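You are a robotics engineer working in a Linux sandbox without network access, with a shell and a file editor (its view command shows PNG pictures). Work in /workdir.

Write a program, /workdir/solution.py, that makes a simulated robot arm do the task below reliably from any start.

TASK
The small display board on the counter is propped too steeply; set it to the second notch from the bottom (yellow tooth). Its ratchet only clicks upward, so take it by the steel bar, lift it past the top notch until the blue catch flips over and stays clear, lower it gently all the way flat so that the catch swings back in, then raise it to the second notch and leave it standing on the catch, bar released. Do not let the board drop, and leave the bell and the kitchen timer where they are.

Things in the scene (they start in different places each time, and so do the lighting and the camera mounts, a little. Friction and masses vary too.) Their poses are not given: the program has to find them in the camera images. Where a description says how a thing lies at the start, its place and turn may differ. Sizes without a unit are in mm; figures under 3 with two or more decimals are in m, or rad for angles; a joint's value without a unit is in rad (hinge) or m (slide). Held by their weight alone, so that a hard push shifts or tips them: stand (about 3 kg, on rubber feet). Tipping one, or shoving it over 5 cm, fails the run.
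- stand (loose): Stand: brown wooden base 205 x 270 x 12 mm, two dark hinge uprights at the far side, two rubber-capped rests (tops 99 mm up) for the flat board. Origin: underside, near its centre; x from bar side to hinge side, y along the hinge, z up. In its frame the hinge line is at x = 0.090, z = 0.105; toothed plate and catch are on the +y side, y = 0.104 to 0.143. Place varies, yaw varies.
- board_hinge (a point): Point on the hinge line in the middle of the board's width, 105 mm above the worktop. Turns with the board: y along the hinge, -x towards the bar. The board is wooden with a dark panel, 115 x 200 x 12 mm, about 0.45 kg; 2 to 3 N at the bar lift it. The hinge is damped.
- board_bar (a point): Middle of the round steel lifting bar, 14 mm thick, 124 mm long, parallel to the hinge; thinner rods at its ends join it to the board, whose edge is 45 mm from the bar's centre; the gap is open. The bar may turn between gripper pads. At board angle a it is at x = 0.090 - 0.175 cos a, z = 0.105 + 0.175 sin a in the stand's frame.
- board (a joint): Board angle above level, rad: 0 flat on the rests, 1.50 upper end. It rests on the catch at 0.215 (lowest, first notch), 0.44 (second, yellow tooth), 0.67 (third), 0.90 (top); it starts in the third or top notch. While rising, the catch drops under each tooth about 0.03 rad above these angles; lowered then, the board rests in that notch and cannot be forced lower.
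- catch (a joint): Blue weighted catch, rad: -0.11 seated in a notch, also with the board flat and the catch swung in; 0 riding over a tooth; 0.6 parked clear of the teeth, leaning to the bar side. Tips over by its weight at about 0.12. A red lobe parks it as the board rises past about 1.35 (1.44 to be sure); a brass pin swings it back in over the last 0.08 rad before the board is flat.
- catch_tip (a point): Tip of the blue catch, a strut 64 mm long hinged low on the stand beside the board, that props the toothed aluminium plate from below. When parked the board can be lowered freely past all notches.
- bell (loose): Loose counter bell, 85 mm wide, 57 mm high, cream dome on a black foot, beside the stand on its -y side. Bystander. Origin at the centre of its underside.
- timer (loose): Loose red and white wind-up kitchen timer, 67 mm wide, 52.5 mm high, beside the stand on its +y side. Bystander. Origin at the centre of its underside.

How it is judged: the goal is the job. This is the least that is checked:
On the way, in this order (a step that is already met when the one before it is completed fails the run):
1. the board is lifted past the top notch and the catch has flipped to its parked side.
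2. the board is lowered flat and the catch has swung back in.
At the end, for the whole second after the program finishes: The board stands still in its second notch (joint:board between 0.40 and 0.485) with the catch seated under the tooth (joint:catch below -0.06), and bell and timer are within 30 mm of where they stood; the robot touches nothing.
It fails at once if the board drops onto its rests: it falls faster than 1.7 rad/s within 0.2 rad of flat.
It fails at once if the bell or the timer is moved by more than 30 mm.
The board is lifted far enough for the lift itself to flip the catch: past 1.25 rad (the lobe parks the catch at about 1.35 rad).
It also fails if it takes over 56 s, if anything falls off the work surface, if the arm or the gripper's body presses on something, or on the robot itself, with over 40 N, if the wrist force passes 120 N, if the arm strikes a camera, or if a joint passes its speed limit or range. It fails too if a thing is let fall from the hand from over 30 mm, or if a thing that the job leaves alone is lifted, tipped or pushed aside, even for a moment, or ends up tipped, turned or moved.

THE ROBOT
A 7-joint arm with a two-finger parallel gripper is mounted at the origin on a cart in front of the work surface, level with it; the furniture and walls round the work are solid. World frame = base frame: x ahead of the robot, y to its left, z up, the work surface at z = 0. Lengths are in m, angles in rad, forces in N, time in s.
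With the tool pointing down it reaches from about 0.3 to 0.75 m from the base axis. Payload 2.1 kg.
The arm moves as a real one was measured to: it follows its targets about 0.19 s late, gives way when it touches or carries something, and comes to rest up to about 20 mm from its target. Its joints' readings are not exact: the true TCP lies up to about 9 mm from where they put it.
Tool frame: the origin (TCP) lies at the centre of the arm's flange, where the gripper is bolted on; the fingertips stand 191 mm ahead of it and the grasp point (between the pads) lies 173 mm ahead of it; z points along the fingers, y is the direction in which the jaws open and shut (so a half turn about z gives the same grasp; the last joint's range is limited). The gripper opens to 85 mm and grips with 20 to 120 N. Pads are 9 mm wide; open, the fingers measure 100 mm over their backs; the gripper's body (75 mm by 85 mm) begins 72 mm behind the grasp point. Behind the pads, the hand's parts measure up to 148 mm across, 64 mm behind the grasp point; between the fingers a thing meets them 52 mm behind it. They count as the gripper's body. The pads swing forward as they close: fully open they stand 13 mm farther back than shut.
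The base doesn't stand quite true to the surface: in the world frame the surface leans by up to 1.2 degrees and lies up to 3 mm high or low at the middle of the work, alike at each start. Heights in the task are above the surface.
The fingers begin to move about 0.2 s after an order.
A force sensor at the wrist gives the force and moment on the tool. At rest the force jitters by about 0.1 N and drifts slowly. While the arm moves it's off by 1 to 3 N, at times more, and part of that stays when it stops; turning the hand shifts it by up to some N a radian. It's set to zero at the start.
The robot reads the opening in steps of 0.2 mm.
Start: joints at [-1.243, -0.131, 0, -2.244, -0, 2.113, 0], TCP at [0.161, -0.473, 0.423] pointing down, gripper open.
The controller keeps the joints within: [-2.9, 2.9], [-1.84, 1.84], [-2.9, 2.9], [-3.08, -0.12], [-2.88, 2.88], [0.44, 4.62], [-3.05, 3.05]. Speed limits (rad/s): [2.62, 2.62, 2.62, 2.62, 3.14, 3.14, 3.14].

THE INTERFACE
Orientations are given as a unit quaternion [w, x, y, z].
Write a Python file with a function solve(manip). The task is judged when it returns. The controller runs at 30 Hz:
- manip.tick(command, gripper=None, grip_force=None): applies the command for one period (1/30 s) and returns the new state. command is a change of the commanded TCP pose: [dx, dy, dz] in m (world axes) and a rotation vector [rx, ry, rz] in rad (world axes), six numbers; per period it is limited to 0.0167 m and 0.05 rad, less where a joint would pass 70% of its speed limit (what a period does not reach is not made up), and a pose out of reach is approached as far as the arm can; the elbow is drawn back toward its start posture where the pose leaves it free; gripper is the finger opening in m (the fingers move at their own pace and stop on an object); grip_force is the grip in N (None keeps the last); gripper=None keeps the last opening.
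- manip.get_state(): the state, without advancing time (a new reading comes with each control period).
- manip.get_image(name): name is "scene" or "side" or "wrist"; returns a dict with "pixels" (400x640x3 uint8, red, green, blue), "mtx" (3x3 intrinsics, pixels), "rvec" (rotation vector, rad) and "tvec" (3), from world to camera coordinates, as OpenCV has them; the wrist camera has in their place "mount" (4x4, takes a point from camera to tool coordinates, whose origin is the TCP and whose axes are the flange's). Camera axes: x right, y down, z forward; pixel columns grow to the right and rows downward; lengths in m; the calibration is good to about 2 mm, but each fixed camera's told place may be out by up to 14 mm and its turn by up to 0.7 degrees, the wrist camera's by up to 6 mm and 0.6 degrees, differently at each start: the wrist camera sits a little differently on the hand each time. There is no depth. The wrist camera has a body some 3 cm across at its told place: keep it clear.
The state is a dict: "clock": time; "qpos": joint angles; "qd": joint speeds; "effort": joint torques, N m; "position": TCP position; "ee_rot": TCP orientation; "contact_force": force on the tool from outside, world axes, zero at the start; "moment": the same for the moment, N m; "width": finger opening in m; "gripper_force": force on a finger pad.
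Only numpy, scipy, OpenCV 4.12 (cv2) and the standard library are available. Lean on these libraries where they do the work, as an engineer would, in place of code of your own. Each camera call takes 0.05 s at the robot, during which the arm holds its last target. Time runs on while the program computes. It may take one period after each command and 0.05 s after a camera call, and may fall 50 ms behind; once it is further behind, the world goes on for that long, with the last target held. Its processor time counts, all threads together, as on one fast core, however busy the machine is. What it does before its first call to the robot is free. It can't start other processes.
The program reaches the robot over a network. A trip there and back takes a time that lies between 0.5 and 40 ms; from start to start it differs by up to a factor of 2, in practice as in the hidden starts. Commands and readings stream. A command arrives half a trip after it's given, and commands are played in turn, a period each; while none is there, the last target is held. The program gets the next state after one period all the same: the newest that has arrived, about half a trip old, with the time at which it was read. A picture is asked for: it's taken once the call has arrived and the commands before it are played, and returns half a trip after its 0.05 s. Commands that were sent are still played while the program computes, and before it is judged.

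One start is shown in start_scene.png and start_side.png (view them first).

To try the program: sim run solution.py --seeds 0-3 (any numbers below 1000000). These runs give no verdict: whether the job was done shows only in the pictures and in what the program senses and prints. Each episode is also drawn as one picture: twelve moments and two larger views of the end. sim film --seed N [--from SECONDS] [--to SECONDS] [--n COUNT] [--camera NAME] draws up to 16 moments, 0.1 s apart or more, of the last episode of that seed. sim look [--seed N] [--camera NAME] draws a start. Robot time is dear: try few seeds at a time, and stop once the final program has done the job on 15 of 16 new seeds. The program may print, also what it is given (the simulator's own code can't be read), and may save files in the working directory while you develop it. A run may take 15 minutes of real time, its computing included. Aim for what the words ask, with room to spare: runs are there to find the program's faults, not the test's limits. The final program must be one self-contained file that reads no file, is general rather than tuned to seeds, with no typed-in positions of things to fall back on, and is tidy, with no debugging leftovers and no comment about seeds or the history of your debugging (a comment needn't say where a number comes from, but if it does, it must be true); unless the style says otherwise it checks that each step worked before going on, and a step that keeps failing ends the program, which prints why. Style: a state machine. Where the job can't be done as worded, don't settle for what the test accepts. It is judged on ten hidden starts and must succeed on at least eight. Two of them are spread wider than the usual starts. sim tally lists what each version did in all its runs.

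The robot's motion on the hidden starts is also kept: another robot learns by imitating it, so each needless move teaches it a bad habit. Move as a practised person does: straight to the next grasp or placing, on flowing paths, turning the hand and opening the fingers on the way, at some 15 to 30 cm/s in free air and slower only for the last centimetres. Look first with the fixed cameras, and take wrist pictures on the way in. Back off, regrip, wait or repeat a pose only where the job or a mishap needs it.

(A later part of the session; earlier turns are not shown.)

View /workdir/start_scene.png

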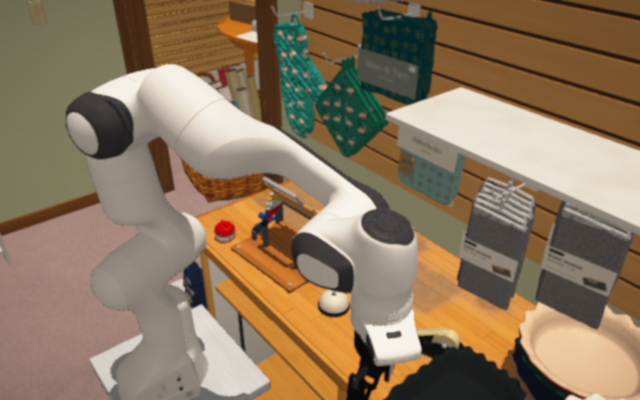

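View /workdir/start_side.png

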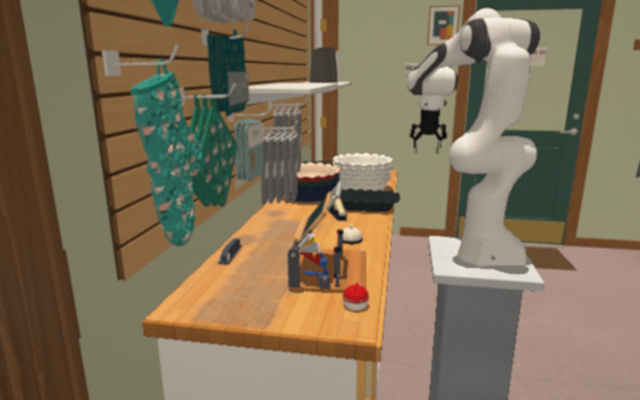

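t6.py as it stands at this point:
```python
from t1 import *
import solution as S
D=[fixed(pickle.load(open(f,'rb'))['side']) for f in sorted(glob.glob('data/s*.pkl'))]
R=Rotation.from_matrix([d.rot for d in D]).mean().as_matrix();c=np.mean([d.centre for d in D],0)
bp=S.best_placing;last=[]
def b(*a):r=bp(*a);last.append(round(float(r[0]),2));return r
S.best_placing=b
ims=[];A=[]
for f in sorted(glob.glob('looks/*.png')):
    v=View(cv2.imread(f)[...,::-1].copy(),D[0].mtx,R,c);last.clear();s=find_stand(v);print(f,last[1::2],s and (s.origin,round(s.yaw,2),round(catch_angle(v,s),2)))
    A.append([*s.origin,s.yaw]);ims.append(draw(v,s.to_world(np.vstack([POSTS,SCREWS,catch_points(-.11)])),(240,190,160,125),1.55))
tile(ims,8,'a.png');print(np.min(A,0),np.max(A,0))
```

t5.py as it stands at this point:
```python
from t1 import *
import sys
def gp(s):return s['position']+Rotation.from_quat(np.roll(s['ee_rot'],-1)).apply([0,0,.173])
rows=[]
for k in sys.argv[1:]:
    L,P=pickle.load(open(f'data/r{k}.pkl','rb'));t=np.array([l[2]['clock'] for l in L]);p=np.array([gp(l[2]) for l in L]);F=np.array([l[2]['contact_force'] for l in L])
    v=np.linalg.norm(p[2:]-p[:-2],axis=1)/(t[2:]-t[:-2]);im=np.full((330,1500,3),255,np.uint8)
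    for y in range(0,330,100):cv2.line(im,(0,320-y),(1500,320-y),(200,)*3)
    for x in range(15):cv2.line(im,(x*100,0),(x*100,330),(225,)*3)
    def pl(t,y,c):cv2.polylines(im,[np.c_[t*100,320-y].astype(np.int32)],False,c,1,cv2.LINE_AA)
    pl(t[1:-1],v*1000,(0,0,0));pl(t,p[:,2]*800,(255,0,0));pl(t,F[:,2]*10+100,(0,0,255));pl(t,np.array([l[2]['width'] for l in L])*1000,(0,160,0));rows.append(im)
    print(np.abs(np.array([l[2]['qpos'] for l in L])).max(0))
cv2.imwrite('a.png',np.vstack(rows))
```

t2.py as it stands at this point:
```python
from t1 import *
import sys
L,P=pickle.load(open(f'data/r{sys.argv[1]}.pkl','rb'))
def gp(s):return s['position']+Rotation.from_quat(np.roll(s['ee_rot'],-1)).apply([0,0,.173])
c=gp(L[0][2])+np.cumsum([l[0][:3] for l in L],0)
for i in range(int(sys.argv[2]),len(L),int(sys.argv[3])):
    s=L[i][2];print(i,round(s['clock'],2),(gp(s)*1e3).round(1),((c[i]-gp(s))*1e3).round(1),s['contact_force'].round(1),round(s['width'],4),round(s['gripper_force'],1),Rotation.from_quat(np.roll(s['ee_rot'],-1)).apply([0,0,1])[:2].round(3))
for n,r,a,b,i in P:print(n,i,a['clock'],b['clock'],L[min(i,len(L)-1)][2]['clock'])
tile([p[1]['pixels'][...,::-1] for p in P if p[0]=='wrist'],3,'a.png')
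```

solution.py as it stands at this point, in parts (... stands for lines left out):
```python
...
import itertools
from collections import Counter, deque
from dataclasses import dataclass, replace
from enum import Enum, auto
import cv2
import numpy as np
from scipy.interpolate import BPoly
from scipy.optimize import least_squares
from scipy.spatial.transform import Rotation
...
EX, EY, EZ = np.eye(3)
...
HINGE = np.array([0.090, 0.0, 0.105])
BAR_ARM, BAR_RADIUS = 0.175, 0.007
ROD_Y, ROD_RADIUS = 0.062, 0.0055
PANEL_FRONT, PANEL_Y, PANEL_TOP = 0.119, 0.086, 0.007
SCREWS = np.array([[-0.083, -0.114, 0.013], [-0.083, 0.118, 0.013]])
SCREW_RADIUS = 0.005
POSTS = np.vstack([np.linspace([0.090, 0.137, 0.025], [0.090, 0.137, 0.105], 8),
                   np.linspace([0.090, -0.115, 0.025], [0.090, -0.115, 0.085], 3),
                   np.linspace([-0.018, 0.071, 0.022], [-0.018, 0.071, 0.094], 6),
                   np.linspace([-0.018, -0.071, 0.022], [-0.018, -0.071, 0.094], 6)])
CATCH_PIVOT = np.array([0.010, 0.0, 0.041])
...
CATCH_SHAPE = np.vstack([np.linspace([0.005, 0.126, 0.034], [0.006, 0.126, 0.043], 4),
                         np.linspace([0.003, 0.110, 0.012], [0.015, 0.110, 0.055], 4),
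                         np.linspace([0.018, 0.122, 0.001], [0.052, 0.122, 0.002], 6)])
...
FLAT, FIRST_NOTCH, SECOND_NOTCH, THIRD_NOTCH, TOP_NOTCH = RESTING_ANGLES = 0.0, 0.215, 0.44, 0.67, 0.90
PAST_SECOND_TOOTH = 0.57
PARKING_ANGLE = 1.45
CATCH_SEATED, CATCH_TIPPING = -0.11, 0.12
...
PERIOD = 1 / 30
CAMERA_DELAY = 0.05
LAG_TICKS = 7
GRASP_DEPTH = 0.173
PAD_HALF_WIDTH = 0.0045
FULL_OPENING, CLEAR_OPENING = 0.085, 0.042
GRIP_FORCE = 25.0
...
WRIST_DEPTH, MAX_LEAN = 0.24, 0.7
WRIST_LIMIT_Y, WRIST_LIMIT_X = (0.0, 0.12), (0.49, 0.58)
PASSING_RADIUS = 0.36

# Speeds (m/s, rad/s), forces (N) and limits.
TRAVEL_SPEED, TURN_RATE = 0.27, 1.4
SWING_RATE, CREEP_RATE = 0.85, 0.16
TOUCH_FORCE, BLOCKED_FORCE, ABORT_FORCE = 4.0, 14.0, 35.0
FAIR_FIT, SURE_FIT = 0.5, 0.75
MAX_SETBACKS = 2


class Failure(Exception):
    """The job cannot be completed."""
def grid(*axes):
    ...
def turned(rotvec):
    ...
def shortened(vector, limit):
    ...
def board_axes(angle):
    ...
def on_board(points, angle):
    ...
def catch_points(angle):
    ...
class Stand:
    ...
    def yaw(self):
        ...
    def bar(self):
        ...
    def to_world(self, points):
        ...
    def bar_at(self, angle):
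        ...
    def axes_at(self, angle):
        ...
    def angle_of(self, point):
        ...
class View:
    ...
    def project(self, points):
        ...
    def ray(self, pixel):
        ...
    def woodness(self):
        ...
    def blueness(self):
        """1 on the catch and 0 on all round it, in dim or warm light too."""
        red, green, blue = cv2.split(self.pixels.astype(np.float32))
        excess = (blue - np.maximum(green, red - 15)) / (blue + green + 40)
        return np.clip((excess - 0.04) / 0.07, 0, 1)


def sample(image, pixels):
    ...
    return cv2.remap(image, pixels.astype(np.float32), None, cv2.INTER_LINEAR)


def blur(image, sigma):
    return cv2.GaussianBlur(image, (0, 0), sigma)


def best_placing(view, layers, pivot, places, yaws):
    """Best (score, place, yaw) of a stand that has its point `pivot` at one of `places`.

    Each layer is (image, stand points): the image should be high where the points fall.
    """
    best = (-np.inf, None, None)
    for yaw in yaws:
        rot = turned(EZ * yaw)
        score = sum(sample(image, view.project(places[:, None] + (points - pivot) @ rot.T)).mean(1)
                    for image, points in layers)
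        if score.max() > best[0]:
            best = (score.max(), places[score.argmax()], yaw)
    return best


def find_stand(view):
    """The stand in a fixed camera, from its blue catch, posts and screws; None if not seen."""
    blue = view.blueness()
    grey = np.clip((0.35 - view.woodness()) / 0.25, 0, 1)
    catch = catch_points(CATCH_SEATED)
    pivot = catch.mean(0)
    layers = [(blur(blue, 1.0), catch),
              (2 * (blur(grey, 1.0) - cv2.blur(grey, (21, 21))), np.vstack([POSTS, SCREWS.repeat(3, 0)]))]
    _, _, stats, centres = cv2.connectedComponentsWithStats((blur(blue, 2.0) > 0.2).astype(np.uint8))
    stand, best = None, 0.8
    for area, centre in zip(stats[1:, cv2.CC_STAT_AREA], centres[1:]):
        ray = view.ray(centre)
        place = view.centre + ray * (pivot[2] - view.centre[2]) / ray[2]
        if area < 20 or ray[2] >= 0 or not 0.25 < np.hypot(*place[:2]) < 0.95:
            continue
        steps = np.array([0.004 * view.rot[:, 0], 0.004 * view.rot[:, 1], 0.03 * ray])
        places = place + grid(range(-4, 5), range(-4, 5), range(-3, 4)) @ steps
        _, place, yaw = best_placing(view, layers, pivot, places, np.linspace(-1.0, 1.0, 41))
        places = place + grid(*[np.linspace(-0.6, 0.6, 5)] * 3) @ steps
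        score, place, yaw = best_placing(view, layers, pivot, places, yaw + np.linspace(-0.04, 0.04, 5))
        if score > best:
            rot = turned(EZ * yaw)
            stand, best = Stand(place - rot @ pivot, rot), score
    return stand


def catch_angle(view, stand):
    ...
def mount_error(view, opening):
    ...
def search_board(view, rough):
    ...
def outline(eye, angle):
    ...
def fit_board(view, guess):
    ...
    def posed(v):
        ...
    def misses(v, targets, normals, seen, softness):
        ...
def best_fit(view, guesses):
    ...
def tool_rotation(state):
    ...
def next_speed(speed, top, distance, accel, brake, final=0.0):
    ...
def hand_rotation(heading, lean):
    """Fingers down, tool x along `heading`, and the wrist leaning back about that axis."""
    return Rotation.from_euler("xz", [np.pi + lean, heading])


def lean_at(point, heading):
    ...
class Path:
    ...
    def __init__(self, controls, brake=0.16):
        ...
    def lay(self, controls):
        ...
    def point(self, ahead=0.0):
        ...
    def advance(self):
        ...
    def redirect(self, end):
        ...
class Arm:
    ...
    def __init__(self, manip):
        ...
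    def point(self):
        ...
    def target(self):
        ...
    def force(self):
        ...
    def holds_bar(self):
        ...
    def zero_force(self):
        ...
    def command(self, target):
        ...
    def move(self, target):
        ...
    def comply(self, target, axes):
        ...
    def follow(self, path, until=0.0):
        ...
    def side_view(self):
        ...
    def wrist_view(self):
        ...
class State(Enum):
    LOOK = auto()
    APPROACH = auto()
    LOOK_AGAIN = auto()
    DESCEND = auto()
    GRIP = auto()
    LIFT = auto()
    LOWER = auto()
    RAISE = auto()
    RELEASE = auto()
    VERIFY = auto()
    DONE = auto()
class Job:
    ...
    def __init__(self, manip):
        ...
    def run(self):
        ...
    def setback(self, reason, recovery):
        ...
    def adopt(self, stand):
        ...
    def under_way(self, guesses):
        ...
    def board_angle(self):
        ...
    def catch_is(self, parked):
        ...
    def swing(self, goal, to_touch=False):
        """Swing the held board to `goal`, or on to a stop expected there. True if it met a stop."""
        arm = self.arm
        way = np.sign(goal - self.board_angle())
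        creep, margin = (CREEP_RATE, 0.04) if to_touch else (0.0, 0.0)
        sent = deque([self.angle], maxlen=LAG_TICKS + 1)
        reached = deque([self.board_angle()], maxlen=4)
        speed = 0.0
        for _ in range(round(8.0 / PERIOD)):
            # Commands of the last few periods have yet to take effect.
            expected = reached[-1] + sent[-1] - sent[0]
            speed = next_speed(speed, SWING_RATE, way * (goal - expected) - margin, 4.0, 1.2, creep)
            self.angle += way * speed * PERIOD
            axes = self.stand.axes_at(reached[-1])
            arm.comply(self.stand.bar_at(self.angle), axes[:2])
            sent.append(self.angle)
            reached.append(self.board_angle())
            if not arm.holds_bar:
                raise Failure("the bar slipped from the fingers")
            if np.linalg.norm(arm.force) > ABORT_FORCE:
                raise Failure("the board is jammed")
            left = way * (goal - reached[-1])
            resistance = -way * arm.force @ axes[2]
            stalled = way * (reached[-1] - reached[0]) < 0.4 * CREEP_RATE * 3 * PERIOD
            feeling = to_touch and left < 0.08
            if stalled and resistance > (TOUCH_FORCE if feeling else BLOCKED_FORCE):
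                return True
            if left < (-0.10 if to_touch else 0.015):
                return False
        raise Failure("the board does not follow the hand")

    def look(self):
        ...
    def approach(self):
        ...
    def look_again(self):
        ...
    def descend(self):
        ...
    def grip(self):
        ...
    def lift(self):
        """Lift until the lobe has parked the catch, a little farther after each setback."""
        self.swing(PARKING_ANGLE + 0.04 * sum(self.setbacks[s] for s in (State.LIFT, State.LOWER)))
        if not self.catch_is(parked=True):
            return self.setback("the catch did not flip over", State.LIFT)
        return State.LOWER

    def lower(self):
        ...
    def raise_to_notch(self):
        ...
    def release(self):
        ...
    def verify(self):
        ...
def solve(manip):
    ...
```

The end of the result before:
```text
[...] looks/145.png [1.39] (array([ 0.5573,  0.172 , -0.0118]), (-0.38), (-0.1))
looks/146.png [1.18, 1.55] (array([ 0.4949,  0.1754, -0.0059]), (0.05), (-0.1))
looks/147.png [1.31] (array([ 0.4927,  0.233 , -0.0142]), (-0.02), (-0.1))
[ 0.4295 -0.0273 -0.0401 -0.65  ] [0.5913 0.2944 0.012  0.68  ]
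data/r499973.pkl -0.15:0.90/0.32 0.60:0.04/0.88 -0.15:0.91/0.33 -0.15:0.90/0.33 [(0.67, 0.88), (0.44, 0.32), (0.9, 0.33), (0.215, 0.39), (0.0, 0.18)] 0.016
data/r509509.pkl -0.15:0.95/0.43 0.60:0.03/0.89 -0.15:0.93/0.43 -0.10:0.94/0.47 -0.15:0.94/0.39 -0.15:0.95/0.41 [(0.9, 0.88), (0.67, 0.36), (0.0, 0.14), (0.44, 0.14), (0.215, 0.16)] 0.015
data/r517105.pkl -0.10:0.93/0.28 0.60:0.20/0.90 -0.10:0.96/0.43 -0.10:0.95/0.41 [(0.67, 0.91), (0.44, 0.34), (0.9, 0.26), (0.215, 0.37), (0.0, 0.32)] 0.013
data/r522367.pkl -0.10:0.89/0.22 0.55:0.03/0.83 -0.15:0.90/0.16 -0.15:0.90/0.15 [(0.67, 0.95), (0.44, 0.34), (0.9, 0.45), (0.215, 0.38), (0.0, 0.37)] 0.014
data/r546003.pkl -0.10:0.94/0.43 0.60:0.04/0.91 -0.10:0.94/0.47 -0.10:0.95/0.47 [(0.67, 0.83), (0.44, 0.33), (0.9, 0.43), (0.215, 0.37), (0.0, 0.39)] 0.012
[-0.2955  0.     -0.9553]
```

```bash
cd /workdir; python3 - <<'E'
s=open('solution.py').read()
def rep(a,b):
    global s
    assert s.count(a)==1,a
    s=s.replace(a,b)
rep("np.pi + lean","np.pi - lean")
rep('''    layers = [(blur(blue, 1.0), catch),
              (2 * (blur(grey, 1.0) - cv2.blur(grey, (21, 21))), np.vstack([POSTS, SCREWS.repeat(3, 0)]))]
''','''    layers = [(slender(blue), catch), (2 * slender(grey), np.vstack([POSTS, SCREWS.repeat(3, 0)]))]
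''')
rep('''def best_placing''','''def slender(image):
    """Keeps small or thin bright things and cancels broad ones."""
    return blur(image, 1.0) - cv2.blur(image, (21, 21))


def best_placing''')
rep("range(-4, 5), range(-4, 5), range(-3, 4)","range(-4, 5), range(-4, 5), range(-2, 3)")
rep("stand, best = None, 0.8","stand, best = None, 0.7")
open('solution.py','w').write(s)
E
python3 t6.py | sed 's/np.float64//g' | cut -c7-100; cat solution.py dbg.py wrap.py > dev.py; sim run dev.py --seeds 144,103,118,135
```

```text
100.png [0.76, 0.48, 1.63] (array([0.5333, 0.1642, 0.0053]), (-0.65), (-0.1))
101.png [0.62, 1.35] (array([ 0.5595,  0.2653, -0.0265]), (0.55), (-0.1))
102.png [1.29] (array([ 0.5069,  0.2609, -0.0083]), (0.28), (-0.1))
103.png [0.54, 1.21] (array([ 0.4458,  0.0562, -0.0051]), (-0.2), (-0.15))
104.png [0.78, 1.58] (array([0.5344, 0.1716, 0.0038]), (-0.48), (-0.15))
105.png [0.5, 1.57] (array([ 0.5276,  0.2994, -0.0086]), (-0.02), (-0.15))
106.png [0.6, 1.57] (array([ 0.44  ,  0.1339, -0.0009]), (0.02), (-0.1))
107.png [0.66, 1.36] (array([ 0.4316,  0.0984, -0.0116]), (0.17), (-0.15))
108.png [0.56, 1.49] (array([ 0.5174,  0.2251, -0.0143]), (0.12), (-0.1))
109.png [0.73, 0.67, 1.7] (array([ 0.5265,  0.2596, -0.0108]), (-0.02), (-0.1))
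110.png [0.48, 1.45] (array([ 0.5299,  0.2125, -0.01  ]), (0.12), (-0.15))
111.png [0.6, 1.5] (array([ 0.4484,  0.0246, -0.0115]), (-0.35), (-0.1))
112.png [0.82, 0.67, 1.73] (array([ 0.5193,  0.1884, -0.0046]), (-0.22), (-0.1))
113.png [0.54, 1.53] (array([ 0.4601,  0.0229, -0.0092]), (-0.25), (-0.1))
114.png [0.61, 1.41] (array([0.436 , 0.1771, 0.0098]), (0.2), (-0.1))
115.png [1.34] (array([ 0.536 ,  0.285 , -0.0116]), (0.25), (-0.15))
116.png [0.7, 1.52] (array([0.4264, 0.1631, 0.0201]), (0.03), (-0.1))
117.png [0.39, 1.31] (array([0.4473, 0.199 , 0.0011]), (0.25), (-0.1))
118.png [0.6, 1.66] (array([ 0.5907,  0.244 , -0.0062]), (-0.15), (-0.1))
119.png [0.36, 1.77] (array([ 0.5559,  0.1353, -0.0111]), (-0.63), (-0.1))
120.png [0.7, 0.43, 1.61] (array([0.5032, 0.1148, 0.0004]), (-0.22), (-0.15))
121.png [0.62, 1.58] (array([ 0.5711,  0.1911, -0.0264]), (-0.05), (-0.1))
122.png [0.69, 1.49] (array([ 0.453 , -0.0213, -0.0024]), (-0.3), (-0.1))
123.png [0.64, 1.59] (array([ 0.5673,  0.1954, -0.0034]), (-0.27), (-0.15))
124.png [1.35] (array([0.5452, 0.2901, 0.0156]), (0.43), (-0.15))
125.png [0.56, 1.65] (array([ 0.5421,  0.2899, -0.0002]), (-0.0), (-0.1))
126.png [0.57, 1.39] (array([ 0.4437,  0.1737, -0.006 ]), (0.37), (-0.1))
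127.png [0.8, 0.49, 1.22] (array([0.4494, 0.1933, 0.0038]), (0.3), (-0.1))
128.png [0.55, 1.73] (array([ 0.4949,  0.2861, -0.0247]), (-0.18), (-0.15))
129.png [1.33] (array([ 0.5866,  0.1959, -0.0152]), (0.25), (-0.1))
130.png [1.5] (array([0.4916, 0.0184, 0.0098]), (-0.52), (-0.1))
131.png [0.82, 1.73] (array([0.5424, 0.1563, 0.0038]), (-0.48), (-0.1))
132.png [0.35, 1.39] (array([ 0.571 ,  0.1792, -0.0046]), (0.2), (-0.15))
133.png [0.66, 1.63] (array([0.5615, 0.2608, 0.0088]), (-0.07), (-0.1))
134.png [0.55, 1.39] (array([ 0.4472,  0.0958, -0.0264]), (0.05), (-0.1))
135.png [0.52, 1.14] (array([0.4805, 0.2944, 0.0078]), (0.68), (-0.1))
136.png [0.7, 0.69, 1.64] (array([ 0.55  ,  0.1361, -0.0008]), (-0.2), (-0.1))
137.png [1.28] (array([0.5358, 0.1768, 0.012 ]), (-0.03), (-0.1))
138.png [0.54, 0.47, 1.41] (array([ 0.5053,  0.1996, -0.025 ]), (0.5), (-0.1))
139.png [0.55, 1.46] (array([ 0.4503,  0.2231, -0.0242]), (0.17), (-0.1))
140.png [0.59, 1.54] (array([ 0.4411,  0.0787, -0.0147]), (-0.17), (-0.15))
141.png [0.39, 1.76] (array([0.4644, 0.2197, 0.0013]), (-0.52), (-0.1))
142.png [1.08] (array([ 0.4737,  0.174 , -0.0112]), (0.18), (-0.1))
143.png [0.55, 1.53] (array([ 0.4948,  0.1768, -0.0147]), (0.07), (-0.1))
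144.png [1.58] (array([ 0.5442, -0.0245,  0.0077]), (-0.65), (-0.1))
145.png [1.2] (array([ 0.5573,  0.172 , -0.0118]), (-0.38), (-0.1))
146.png [0.67, 1.38] (array([ 0.4935,  0.1779, -0.0047]), (0.05), (-0.1))
147.png [1.16] (array([ 0.4927,  0.233 , -0.0142]), (-0.02), (-0.1))
64 -0.0245 -0.0265 -0.65  ] [0.5907 0.2994 0.0201 0.68  ]
seed 144: ran (13.98 s)
  peaks (forces smoothed over 0.04 s; joint_speed as a share of its limit): {'wrist_N': 10.03, 'joint_speed': 0.36}
  printed:
    look 0.0 State.APPROACH ang 0.956 F [0. 0. 0.] max 0.0 [ 0.54   -0.0116  0.0109] -0.6699999999999999
      fit 0.67 0.92 [ 0.509  -0.0027  0.2104] [-0.0193 -0.0006 -0.6732]
    approach 2.65 State.DESCEND ang 1.064 F [ 1.3 -4.7 -2.5] max 6.8
      fit 0.67 0.78 [0.51   0.0004 0.2116] [-0.0173 -0.0007 -0.6699]
    descend 3.93 State.GRIP ang 0.703 F [ 0.6  0.6 -0.7] max 6.0 off [-0.0022  0.0006  0.0095] -0.0009999999999999992
    grip 4.4 State.LIFT ang 0.660 F [ 6.4 -2.1 -0.1] max 6.7 off [-0.0009  0.0001 -0.0014] -0.0009999999999999992
    swing 5.9 False ang 1.437 F [ 2.5 -0.4 -1.4] max 10.0
      catch 0.6
    swing 8.45 True ang 0.026 F [ 2.9 -0.3  8.1] max 8.6
      catch -0.1
    swing 10.0 False ang 0.558 F [-1.4  0.6 -3.2] max 8.6
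    swing 11.43 True ang 0.449 F [1.2 0.1 4. ] max 4.2
    release 12.5 State.VERIFY ang 0.714 F [ 0.5 -0.4  0.8] max 8.5
      fit 0.44 0.78 [0.4931 0.0135 0.1773] [-0.012  -0.0009 -0.6741]
      catch -0.1
    verify 12.5 State.DONE ang 0.714 F [ 0.5 -0.4  0.8] max 0.0
    Done: the board stands in its second notch.
    log 519412
seed 103: ran (15.22 s, 0.06 s of it while the program computed)
  peaks (forces smoothed over 0.04 s; joint_speed as a share of its limit): {'wrist_N': 10.61, 'joint_speed': 0.3}
  printed:
    look 0.0 State.APPROACH ang 0.513 F [0. 0. 0.] max 0.0 [ 0.4353  0.059  -0.004 ] -0.19999999999999996
      fit 0.0 0.97 [0.363  0.0668 0.1089] [-0.0025  0.017  -0.196 ]
    approach 2.7 State.DESCEND ang 1.034 F [ 1.8  2.  -3.3] max 4.9
      fit 0.0 0.62 [0.3636 0.0722 0.1098] [ 0.004   0.0031 -0.1917]
    descend 4.44 State.GRIP ang 0.053 F [-0.   0.3  1. ] max 4.5 off [-0.0023  0.0026  0.0094] 0.003000000000000001
    grip 4.88 State.LIFT ang -0.012 F [0.6 0.1 1.4] max 1.5 off [-0.0002 -0.     -0.0021] 0.003000000000000001
    swing 7.17 False ang 1.437 F [ 5.8 -2.2 -2.6] max 10.3
      catch 0.55
    swing 9.82 True ang 0.020 F [ 4.8  0.1 12. ] max 13.0
      catch -0.15
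    swing 11.37 False ang 0.558 F [-3.1 -1.7 -3.7] max 11.4
    swing 12.7 True ang 0.447 F [ 2.9 -1.4  4.4] max 7.1
    release 13.77 State.VERIFY ang 0.709 F [-0.3 -0.8  1. ] max 8.3
      fit 0.44 0.8 [0.3802 0.0676 0.185 ] [-0.0054  0.0068 -0.1951]
      catch -0.15
    verify 13.77 State.DONE ang 0.709 F [-0.3 -0.8  1. ] max 0.0
    Done: the board stands in its second notch.
    log 509765
seed 118: ran (14.32 s, 0.07 s of it while the program computed)
  peaks (forces smoothed over 0.04 s; joint_speed as a share of its limit): {'wrist_N': 10.93, 'joint_speed': 0.29}
  printed:
    look 0.0 State.APPROACH ang 0.335 F [0. 0. 0.] max 0.0 [ 0.5789  0.2597 -0.0012] -0.12999999999999992
      fit 0.9 0.84 [0.5703 0.2575 0.241 ] [-0.0032  0.001  -0.1257]
    approach 3.55 State.DESCEND ang 1.030 F [ 1.6 -0.2 -1.2] max 2.6
      fit 0.9 0.67 [0.5699 0.2582 0.2428] [-0.0042 -0.0027 -0.1311]
    descend 4.73 State.GRIP ang 0.944 F [ 0.7  0.4 -0.5] max 2.2 off [0.0027 0.0031 0.0095] -0.0014999999999999996
    grip 5.2 State.LIFT ang 0.896 F [ 6.7 -2.  -1.5] max 8.7 off [-0.0002  0.0001 -0.0009] -0.0014999999999999996
    swing 6.37 False ang 1.437 F [ 2.2  0.1 -2.2] max 8.2
      catch 0.6
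    swing 9.02 True ang 0.013 F [1.9 0.2 5.9] max 8.1
      catch -0.1
    swing 10.47 False ang 0.556 F [-1.5  0.8 -3.5] max 7.5
    swing 11.77 True ang 0.445 F [ 2.3 -0.5  4. ] max 5.6
    release 12.83 State.VERIFY ang 0.709 F [-0.6 -0.2  0.7] max 6.3
      fit 0.44 0.75 [0.5212 0.2654 0.1799] [ 0.0005  0.0024 -0.1265]
      fit 0.215 0.21 [0.5047 0.2698 0.162 ] [ 0.0027 -0.0169 -0.1502]
      fit 0.67 0.22 [0.5369 0.2652 0.2207] [-0.0017 -0.0275 -0.1376]
      catch -0.15
    verify 12.83 State.DONE ang 0.709 F [-0.6 -0.2  0.7] max 0.0
    Done: the board stands in its second notch.
    log 508851
seed 135: ran (14.49 s, 0.06 s of it while the program computed)
  peaks (forces smoothed over 0.04 s; joint_speed as a share of its limit): {'wrist_N': 7.77, 'joint_speed': 0.29}
  printed:
    look 0.0 State.APPROACH ang 0.180 F [0. 0. 0.] max 0.0 [ 0.4846  0.2372 -0.018 ] 0.6700000000000002
      fit 0.67 0.78 [0.4568 0.2108 0.2103] [-0.0115  0.0132  0.6669]
    approach 3.31 State.DESCEND ang 0.977 F [-1.8 -4.6  1.7] max 5.7
      fit 0.67 0.74 [0.4564 0.2104 0.2117] [-0.0069  0.0092  0.6669]
    descend 4.58 State.GRIP ang 0.706 F [-0.4  0.3 -0.7] max 5.4 off [-0.0001  0.0013  0.0083] -0.0014999999999999996
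    grip 5.02 State.LIFT ang 0.667 F [2.4 0.4 0.2] max 2.5 off [-0.0002  0.     -0.0005] -0.0014999999999999996
    swing 6.48 False ang 1.445 F [ 4.9 -1.2 -1.8] max 6.5
      catch 0.6
    swing 9.19 True ang 0.009 F [1.9 2.3 7.9] max 8.5
      catch -0.1
    swing 10.67 False ang 0.555 F [-1.  1. -3.] max 8.4
    swing 11.97 True ang 0.448 F [3.2 2.3 4.2] max 6.2
    release 13.03 State.VERIFY ang 0.712 F [ 0.1 -0.1  1.1] max 7.3
      fit 0.44 0.75 [0.4395 0.1979 0.1781] [-0.0047  0.0037  0.6672]
      fit 0.215 0.22 [0.4269 0.1888 0.1544] [ 0.0024 -0.0121  0.6552]
      fit 0.67 0.28 [0.4528 0.2089 0.2101] [ 0.0002 -0.015   0.6586]
      catch -0.1
    verify 13.03 State.DONE ang 0.712 F [ 0.1 -0.1  1.1] max 0.0
    Done: the board stands in its second notch.
    log 516026
seed 103 drawn, picture: /workdir/pics/film_18_103.png
seed 118 drawn, picture: /workdir/pics/film_18_118.png
seed 135 drawn, picture: /workdir/pics/film_18_135.png
seed 144 drawn, picture: /workdir/pics/film_18_144.png
4 run
```

```bash
cd /workdir; python3 t5.py 519412 509765 508851 516026; sim film --seed 144 --from 2.0 --to 7.5 --n 8 --camera scene;  sim film --seed 118 --from 3.0 --to 7.5 --n 8 --camera side; python3 t2.py 519412 66 3 | head -32
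```

View /workdir/pics/film_18_144.png

View /workdir/a.png

```text
[1.243  0.5262 0.3284 2.4533 0.7925 2.6346 1.218 ]
[1.243  0.6649 0.2611 2.7985 0.144  2.5237 1.4511]
[1.243  0.6275 0.3789 2.4841 0.2395 2.398  1.4756]
[1.243  0.6765 0.2712 2.4976 0.0897 2.5041 1.9104]
picture: /workdir/pics/part_1_144.png
picture: /workdir/pics/part_2_118.png
66 2.3 [427.7 -90.  365.5] [44.8 42.9  1.3] [-6.7 -2.   0.2] 0.085 0.0 [ 0.021 -0.017]
69 2.4 [444.3 -71.1 365.2] [43.6 39.4 -3.6] [-4.1 -3.   1. ] 0.085 0.0 [ 0.018 -0.014]
72 2.5 [459.9 -52.4 363.2] [ 34.3  40.  -10.3] [-5.  -1.7 -0.1] 0.085 0.0 [ 0.012 -0.008]
75 2.68 [489.4 -24.2 352.8] [  7.8  27.2 -14. ] [-4.1 -1.1 -1. ] 0.085 0.0 [ 0.031 -0.012]
78 2.78 [499.  -13.9 345.8] [ -1.6  22.8 -25.4] [-4.9 -0.7 -0.3] 0.085 0.0 [ 0.043 -0.023]
81 2.88 [507.5  -7.8 339. ] [-10.2  18.4 -36.3] [-5.2 -1.4  0.9] 0.085 0.0 [ 0.063 -0.037]
84 2.98 [510.5  -2.5 326.4] [-13.2  13.7 -40.2] [-5.1 -2.1 -0.2] 0.0716 0.0 [ 0.072 -0.043]
87 3.08 [510.3   0.5 309.5] [-13.1  10.7 -38.7] [-5.3 -2.6 -0.2] 0.0566 0.0 [ 0.071 -0.044]
90 3.18 [509.5   1.8 291.6] [-12.3   9.1 -34.7] [-4.6 -2.8  0.3] 0.0426 0.0 [ 0.068 -0.045]
93 3.28 [508.7   2.  274.7] [-11.6   8.5 -29.9] [-4.9 -3.3  0.5] 0.042 0.0 [ 0.065 -0.045]
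96 3.47 [507.7   0.9 249.8] [-10.3  11.4 -14.2] [-5.7 -1.5 -0.3] 0.042 0.0 [ 0.061 -0.044]
99 3.57 [507.7   0.6 242.4] [ -9.9  12.2 -14.2] [-5.7 -1.8 -0.3] 0.042 0.0 [ 0.06  -0.044]
102 3.67 [508.4   1.1 236.8] [-10.3  11.4 -15. ] [-4.8 -2.1  0.1] 0.042 0.0 [ 0.063 -0.045]
105 3.77 [508.7   2.1 231. ] [-10.4  10.1 -14.4] [-5.1 -2.  -0.5] 0.042 0.0 [ 0.065 -0.047]
108 3.87 [508.7   2.6 225. ] [-10.1   9.2 -12.3] [-5.4 -2.   0. ] 0.042 0.0 [ 0.066 -0.047]
111 3.97 [508.8   2.3 219.3] [-9.9  9.  -8.7] [-4.8 -1.6 -0. ] 0.042 0.0 [ 0.065 -0.047]
114 4.07 [509.    1.7 214.7] [-9.8  9.2 -4.9] [-5.3 -2.  -0.8] 0.042 0.0 [ 0.065 -0.047]
117 4.17 [509.3   1.  211.8] [-9.9  9.6 -2.3] [-5.2 -2.1 -0.2] 0.042 0.0 [ 0.064 -0.047]
120 4.27 [509.6   0.5 210.5] [-10.1  10.   -1. ] [-4.9 -1.9 -0.3] 0.0285 0.0 [ 0.064 -0.047]
123 4.37 [509.9   0.3 210.3] [-10.3  10.2  -0.7] [-15.7   4.6   9. ] 0.0136 6.3 [ 0.064 -0.046]
126 4.47 [508.9   1.  209.8] [-9.7  9.7  1.8] [-6.9 -2.   1.4] 0.0124 25.1 [ 0.062 -0.048]
129 4.57 [508.9   1.  209.9] [-8.4  8.9  8.3] [-6.3 -1.7  1.2] 0.0124 25.1 [ 0.062 -0.047]
132 4.67 [509.2   0.7 210.2] [-6.5  7.6 17.3] [-8.8  0.2  1.7] 0.0124 25.2 [ 0.064 -0.051]
135 4.77 [510.7  -0.2 212.2] [-5.8  7.1 23.5] [-10.8   0.6   1.4] 0.0124 25.2 [ 0.071 -0.064]
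138 4.87 [514.1  -2.9 217.5] [-6.9  8.2 25. ] [-12.6   1.4   1.7] 0.0124 25.1 [ 0.088 -0.087]
141 4.97 [520.1  -7.6 226.5] [-10.9  11.4  21.5] [-12.8   2.3   3.3] 0.0124 25.0 [ 0.119 -0.116]
144 5.07 [529.  -14.5 238. ] [-17.6  16.6  13.7] [-12.8   0.6   3.9] 0.0124 24.5 [ 0.162 -0.151]
147 5.17 [539.8 -22.8 249.8] [-26.   23.    3.6] [-11.1   0.6   2.9] 0.0122 24.3 [ 0.211 -0.189]
150 5.27 [551.4 -31.8 260.3] [-35.2  30.2  -7.2] [-12.2  -1.1   3.9] 0.0122 24.4 [ 0.261 -0.229]
153 5.37 [563.5 -41.4 269.4] [-45.4  38.1 -17.9] [-6.8  1.1  0.5] 0.0122 24.4 [ 0.312 -0.27 ]
156 5.47 [574.3 -49.9 275.6] [-54.5  45.3 -26.5] [-8.  -1.4  1.2] 0.0122 24.4 [ 0.359 -0.305]
159 5.57 [583.2 -56.9 279.8] [-62.2  51.3 -32.8] [-8.3 -0.2  3.4] 0.0122 24.5 [ 0.399 -0.334]
Exception ignored on flushing sys.stdout:
BrokenPipeError: [Errno 32] Broken pipe
```

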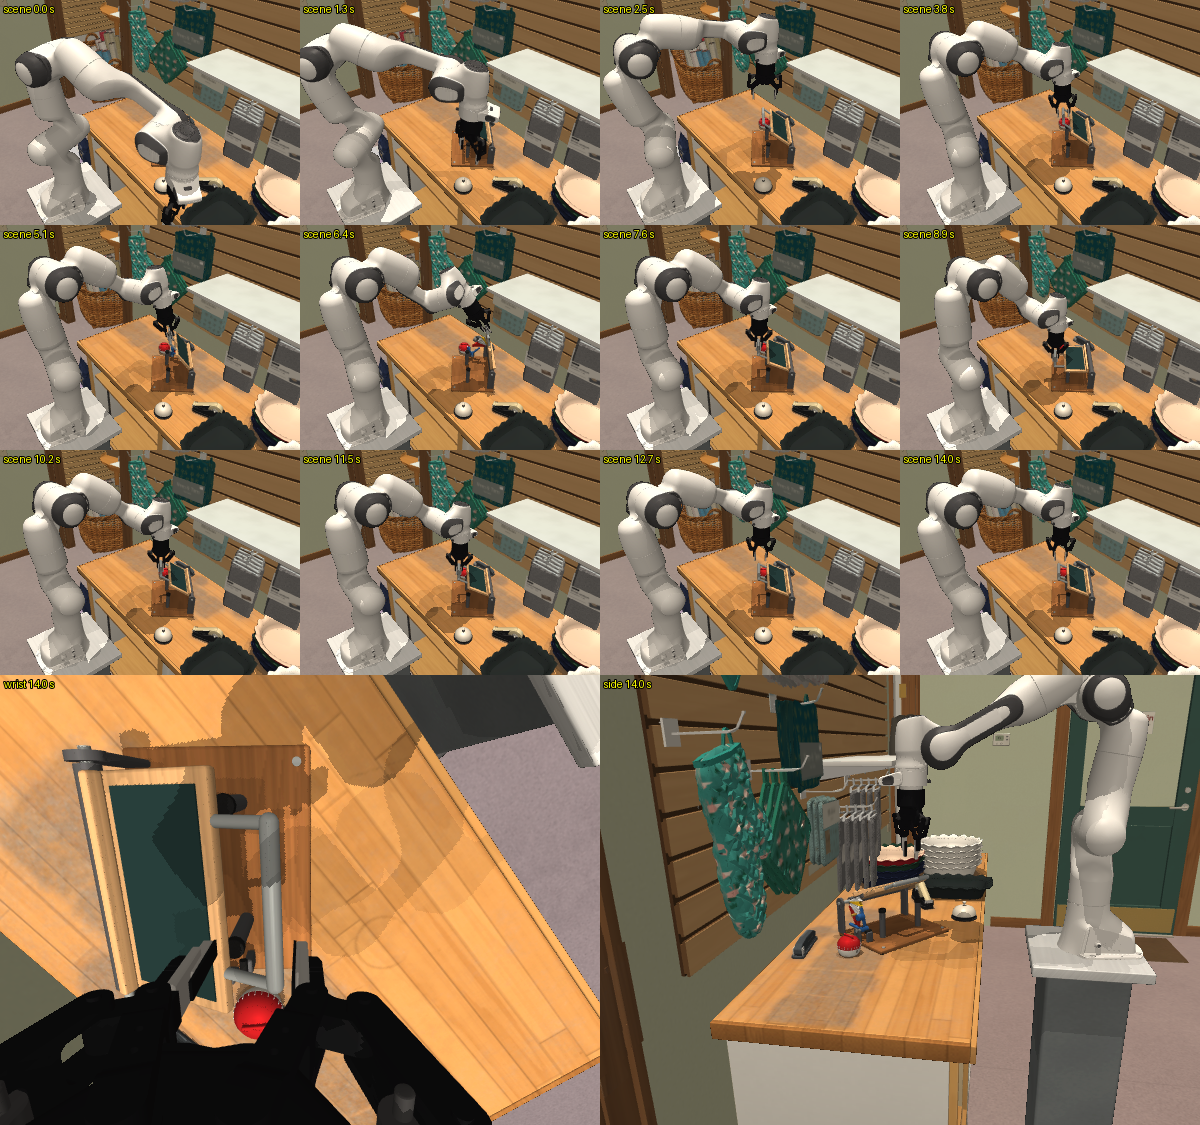

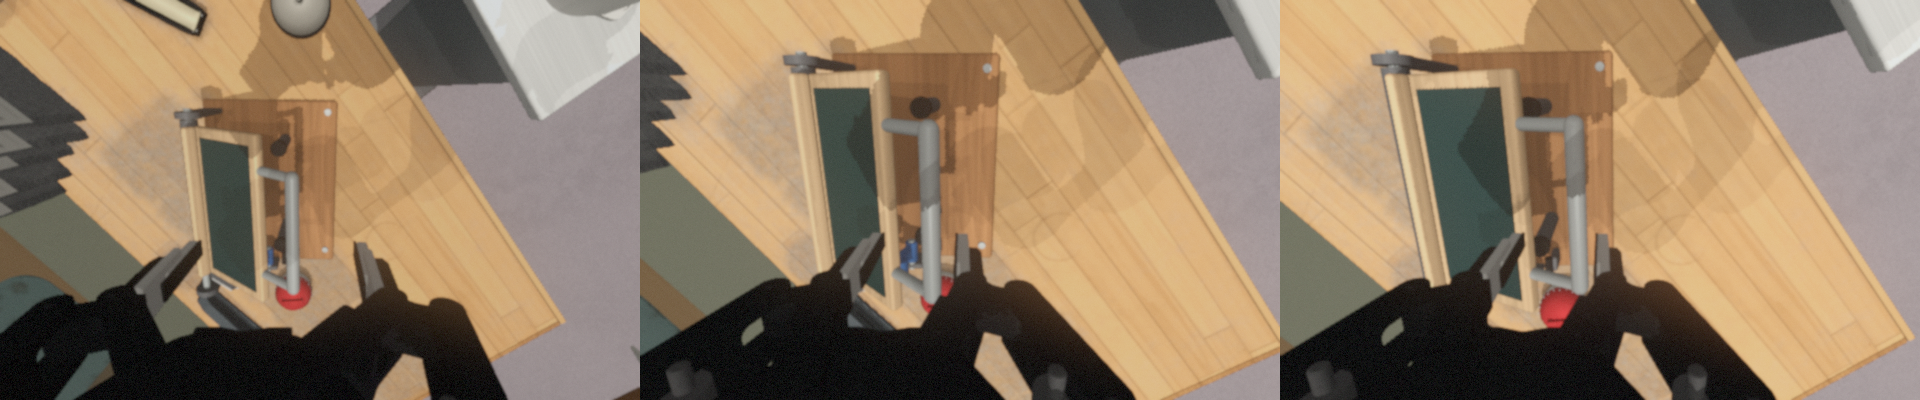

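```bash
cd /workdir; python3 t5.py 519412 509765 508851 516026 >/dev/null; sim film --seed 144 --from 2.4 --to 6.1 --n 4 --camera side
```

View /workdir/pics/part_3_144.png

View /workdir/pics/part_2_118.png

View /workdir/a.png

```text
picture: /workdir/pics/part_3_144.png
```

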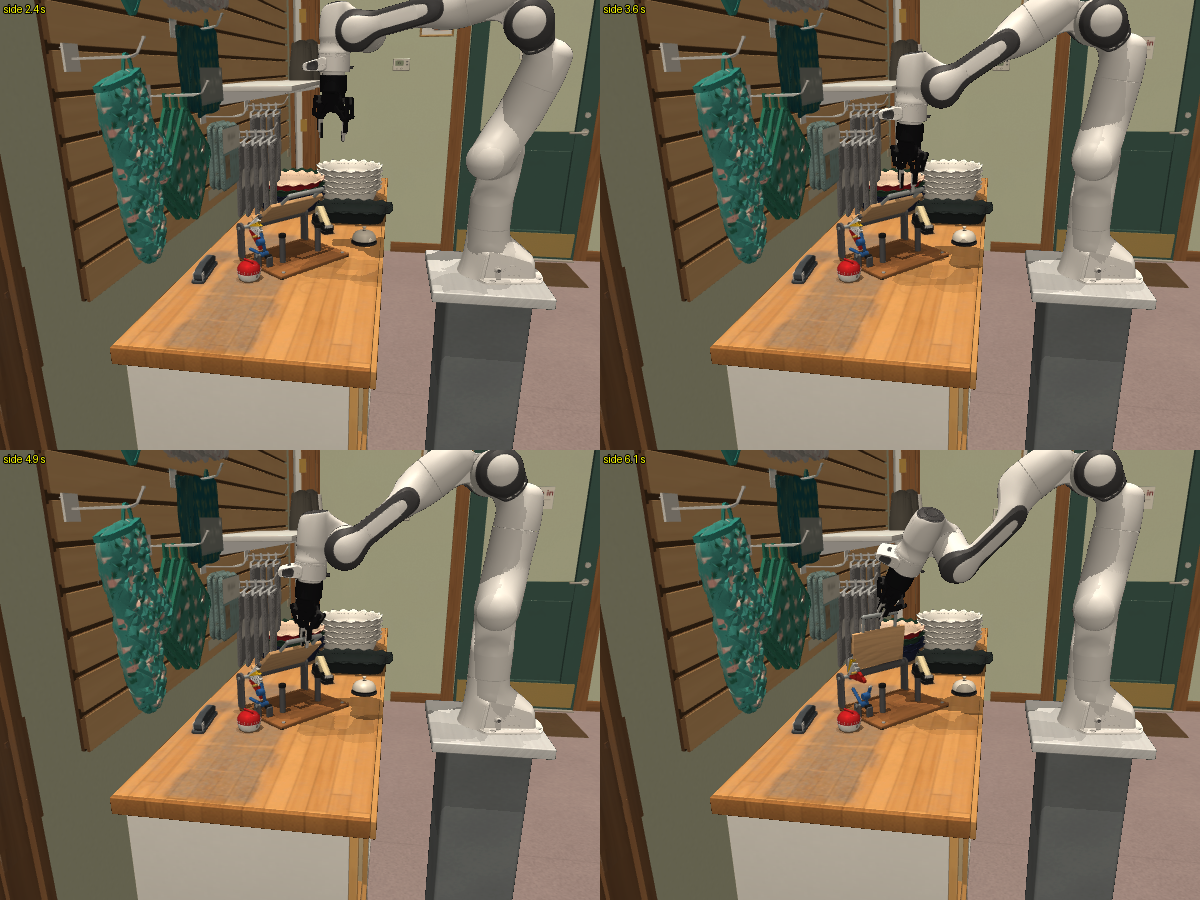

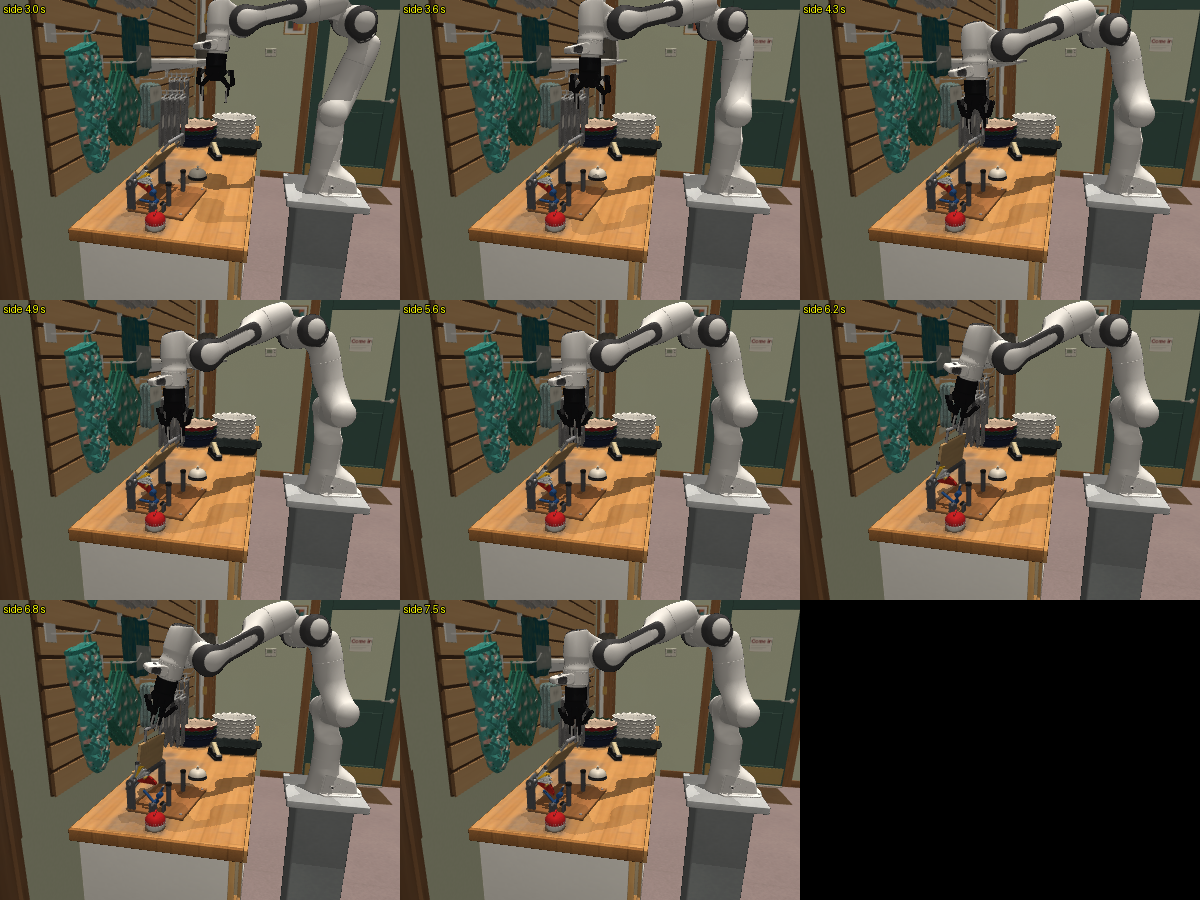

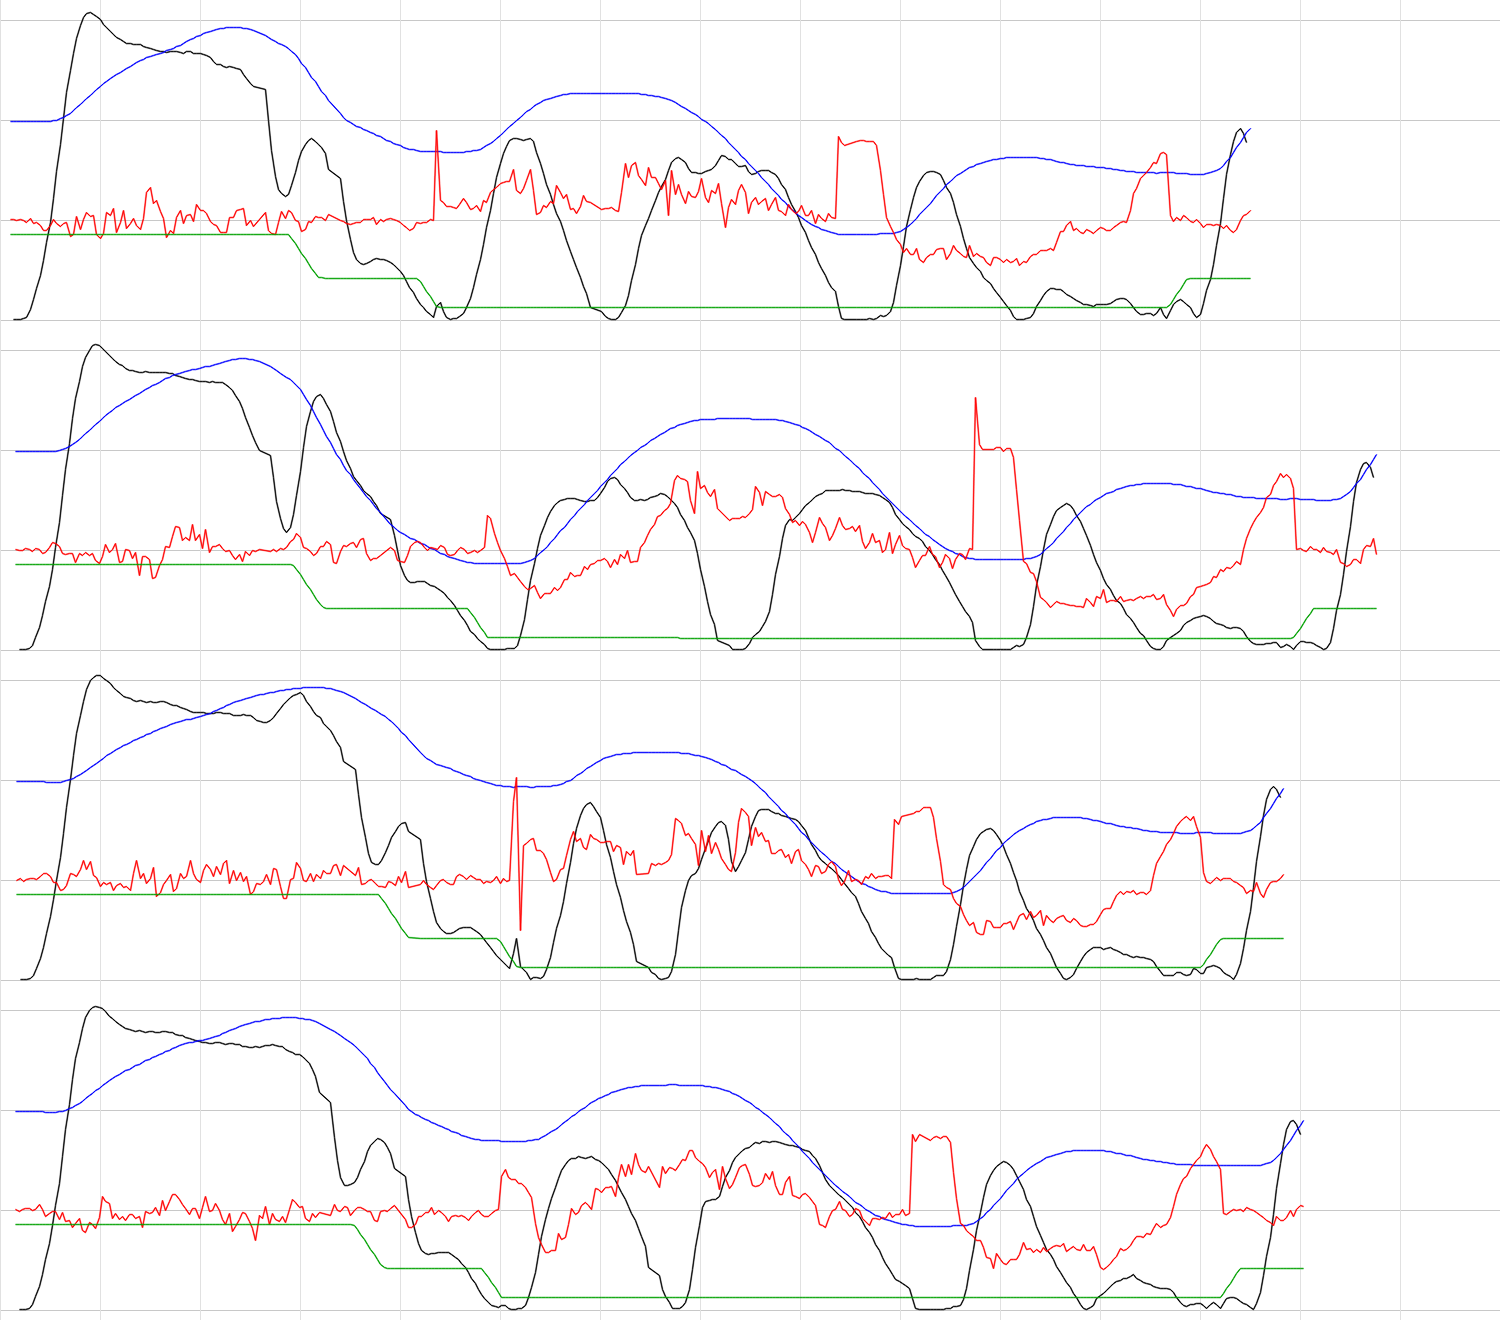

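```bash
cd /workdir; python3 - <<'E'
s=open('solution.py').read()
def rep(a,b):
    global s
    assert s.count(a)==1,a
    s=s.replace(a,b)
rep("TOUCH_FORCE, BLOCKED_FORCE, ABORT_FORCE = 4.0, 14.0, 35.0","TOUCH_FORCE, END_STOP_FORCE, BLOCKED_FORCE, ABORT_FORCE = 4.0, 7.0, 14.0, 35.0")
rep("creep, margin = (CREEP_RATE, 0.04) if to_touch else (0.0, 0.0)","creep, margin, near_force = (CREEP_RATE, 0.05, TOUCH_FORCE) if to_touch else (0.0, 0.0, END_STOP_FORCE)")
rep('''            feeling = to_touch and left < 0.08
            if stalled and resistance > (TOUCH_FORCE if feeling else BLOCKED_FORCE):''','''            if stalled and resistance > (near_force if left < 0.08 else BLOCKED_FORCE):''')
rep("self.swing(PARKING_ANGLE + 0.04 * sum(self.setbacks[s] for s in (State.LIFT, State.LOWER)))","self.swing(PARKING_ANGLE + 0.025 * max(self.setbacks[State.LIFT], self.setbacks[State.LOWER]))")
rep("1 on the catch and 0 on all round it, in dim or warm light too.","1 on the blue catch and 0 on wood, posts and steel, in dim or warm light too.")
open('solution.py','w').write(s)
E
cat > inj.py <<'E'

_n=Counter();_bf=best_fit
def best_fit(v,g):
    _n['f']+=1;r=_bf(v,g)
    if _n['f']==1:return None
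    if _n['f'] in(2,3):r.origin=r.origin+[0,0,.04]
    return r
_sw=Job.swing
def _s(s,goal,to_touch=False):
    _n['s']+=1
    if _n['s']==1:goal=1.1
    if goal==PAST_SECOND_TOOTH:goal=.42
    return _sw(s,goal,to_touch)
Job.swing=_s
E
cat solution.py dbg.py inj.py wrap.py > dev.py; sim run dev.py --seeds 146
```

```text
seed 146: ran (19.28 s, 0.12 s of it while the program computed)
  peaks (forces smoothed over 0.04 s; joint_speed as a share of its limit): {'wrist_N': 9.27, 'joint_speed': 0.29}
  printed:
    look 0.0 State.APPROACH ang 0.301 F [0. 0. 0.] max 0.0 [ 0.4992  0.1569 -0.0145] 0.050000000000000044
      fit 0.67 0.71 [0.4702 0.1741 0.2127] [-0.0144  0.0207  0.0538]
      fit 0.44 0.3 [0.4738 0.1812 0.1755] [-0.0133  0.0195  0.0176]
      fit 0.9 0.28 [0.4665 0.1661 0.2378] [ 0.0224 -0.0461  0.1186]
      fit 0.215 0.17 [0.4177 0.2128 0.1193] [-0.0019 -0.004   0.0486]
      fit 0.0 0.18 [0.4184 0.2147 0.1075] [0.0101 0.0001 0.0269]
    APPROACH: the wrist camera does not show the board; trying LOOK_AGAIN
    approach 3.2 State.LOOK_AGAIN ang 1.058 F [-0.6  5.8  3.5] max 7.7
      fit 0.67 0.82 [0.4702 0.1724 0.2162] [-0.0083  0.0129  0.0481]
    look_again 3.83 State.DESCEND ang 0.997 F [-1.4  5.3  3.5] max 6.8
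      fit 0.67 0.8 [0.4698 0.1733 0.2151] [-0.0087  0.0109  0.0499]
    descend 5.13 State.GRIP ang 0.705 F [-0.4  0.  -0.5] max 6.6 off [-0.0006 -0.0008  0.0085] 0.005500000000000001
    GRIP: the fingers did not close on the bar; trying LOOK_AGAIN
    grip 6.63 State.LOOK_AGAIN ang 0.667 F [ 0.3 -0.1 -0.1] max 0.5 off [-0.0003 -0.0001 -0.0004] 0.005500000000000001
      fit 0.67 0.86 [0.4709 0.1721 0.2155] [-0.0076  0.0158  0.0466]
    look_again 7.87 State.DESCEND ang 1.183 F [ 0.5 -0.5  0. ] max 2.3
      fit 0.67 0.68 [0.4697 0.1742 0.2166] [-0.0139  0.0102  0.0506]
    descend 9.59 State.GRIP ang 0.699 F [ 0.6 -0.9  0.1] max 1.8 off [-0.0034 -0.0011  0.0095] 0.005500000000000001
    grip 10.06 State.LIFT ang 0.661 F [-1.6  0.2 -0.7] max 2.9 off [-0.0002 -0.0003 -0.0018] 0.005500000000000001
    swing 11.16 False ang 1.088 F [ 4.5 -2.1 -3.1] max 5.8
      catch -0.0
    LIFT: the catch did not flip over; trying LIFT
    swing 12.18 False ang 1.463 F [ 3.6 -1.5 -3.1] max 6.5
      catch 0.6
    swing 15.08 True ang -0.008 F [3.7 1.4 9.1] max 9.9
      catch -0.1
    swing 16.47 False ang 0.407 F [-1.7 -0.1 -3.9] max 9.6
    swing 16.6 True ang 0.414 F [-1.7 -0.1 -4.1] max 4.4
    release 17.67 State.VERIFY ang 0.690 F [-0.3  0.   0.1] max 4.8
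      fit 0.44 0.28 [0.4464 0.172  0.171 ] [0.0051 0.0047 0.0606]
      fit 0.215 0.82 [0.4361 0.173  0.1456] [-0.0013  0.0095  0.0489]
    VERIFY: the board is not seen standing in the second notch; trying VERIFY
    verify 17.67 State.VERIFY ang 0.690 F [-0.3  0.   0.1] max 0.0
      fit 0.44 0.29 [0.4447 0.1717 0.17  ] [ 0.0042 -0.002   0.061 ]
      fit 0.215 0.75 [0.4361 0.1728 0.1443] [-0.001   0.0079  0.0469]
      fit 0.67 0.21 [0.4717 0.1754 0.2181] [-0.002   0.0173  0.0495]
    VERIFY: the board is not seen standing in the second notch; trying VERIFY
    verify 17.67 State.VERIFY ang 0.690 F [-0.3  0.   0.1] max 0.0
      fit 0.44 0.26 [0.4449 0.1717 0.1694] [ 0.0018 -0.0032  0.0586]
      fit 0.215 0.72 [0.4361 0.1727 0.1448] [-0.0033  0.0083  0.0455]
      fit 0.67 0.21 [0.4724 0.1761 0.2167] [-0.0059  0.0158  0.0379]
    Stopped in VERIFY: the board is not seen standing in the second notch.
    log 520903
seed 146 drawn, picture: /workdir/pics/film_19_146.png
1 run
```

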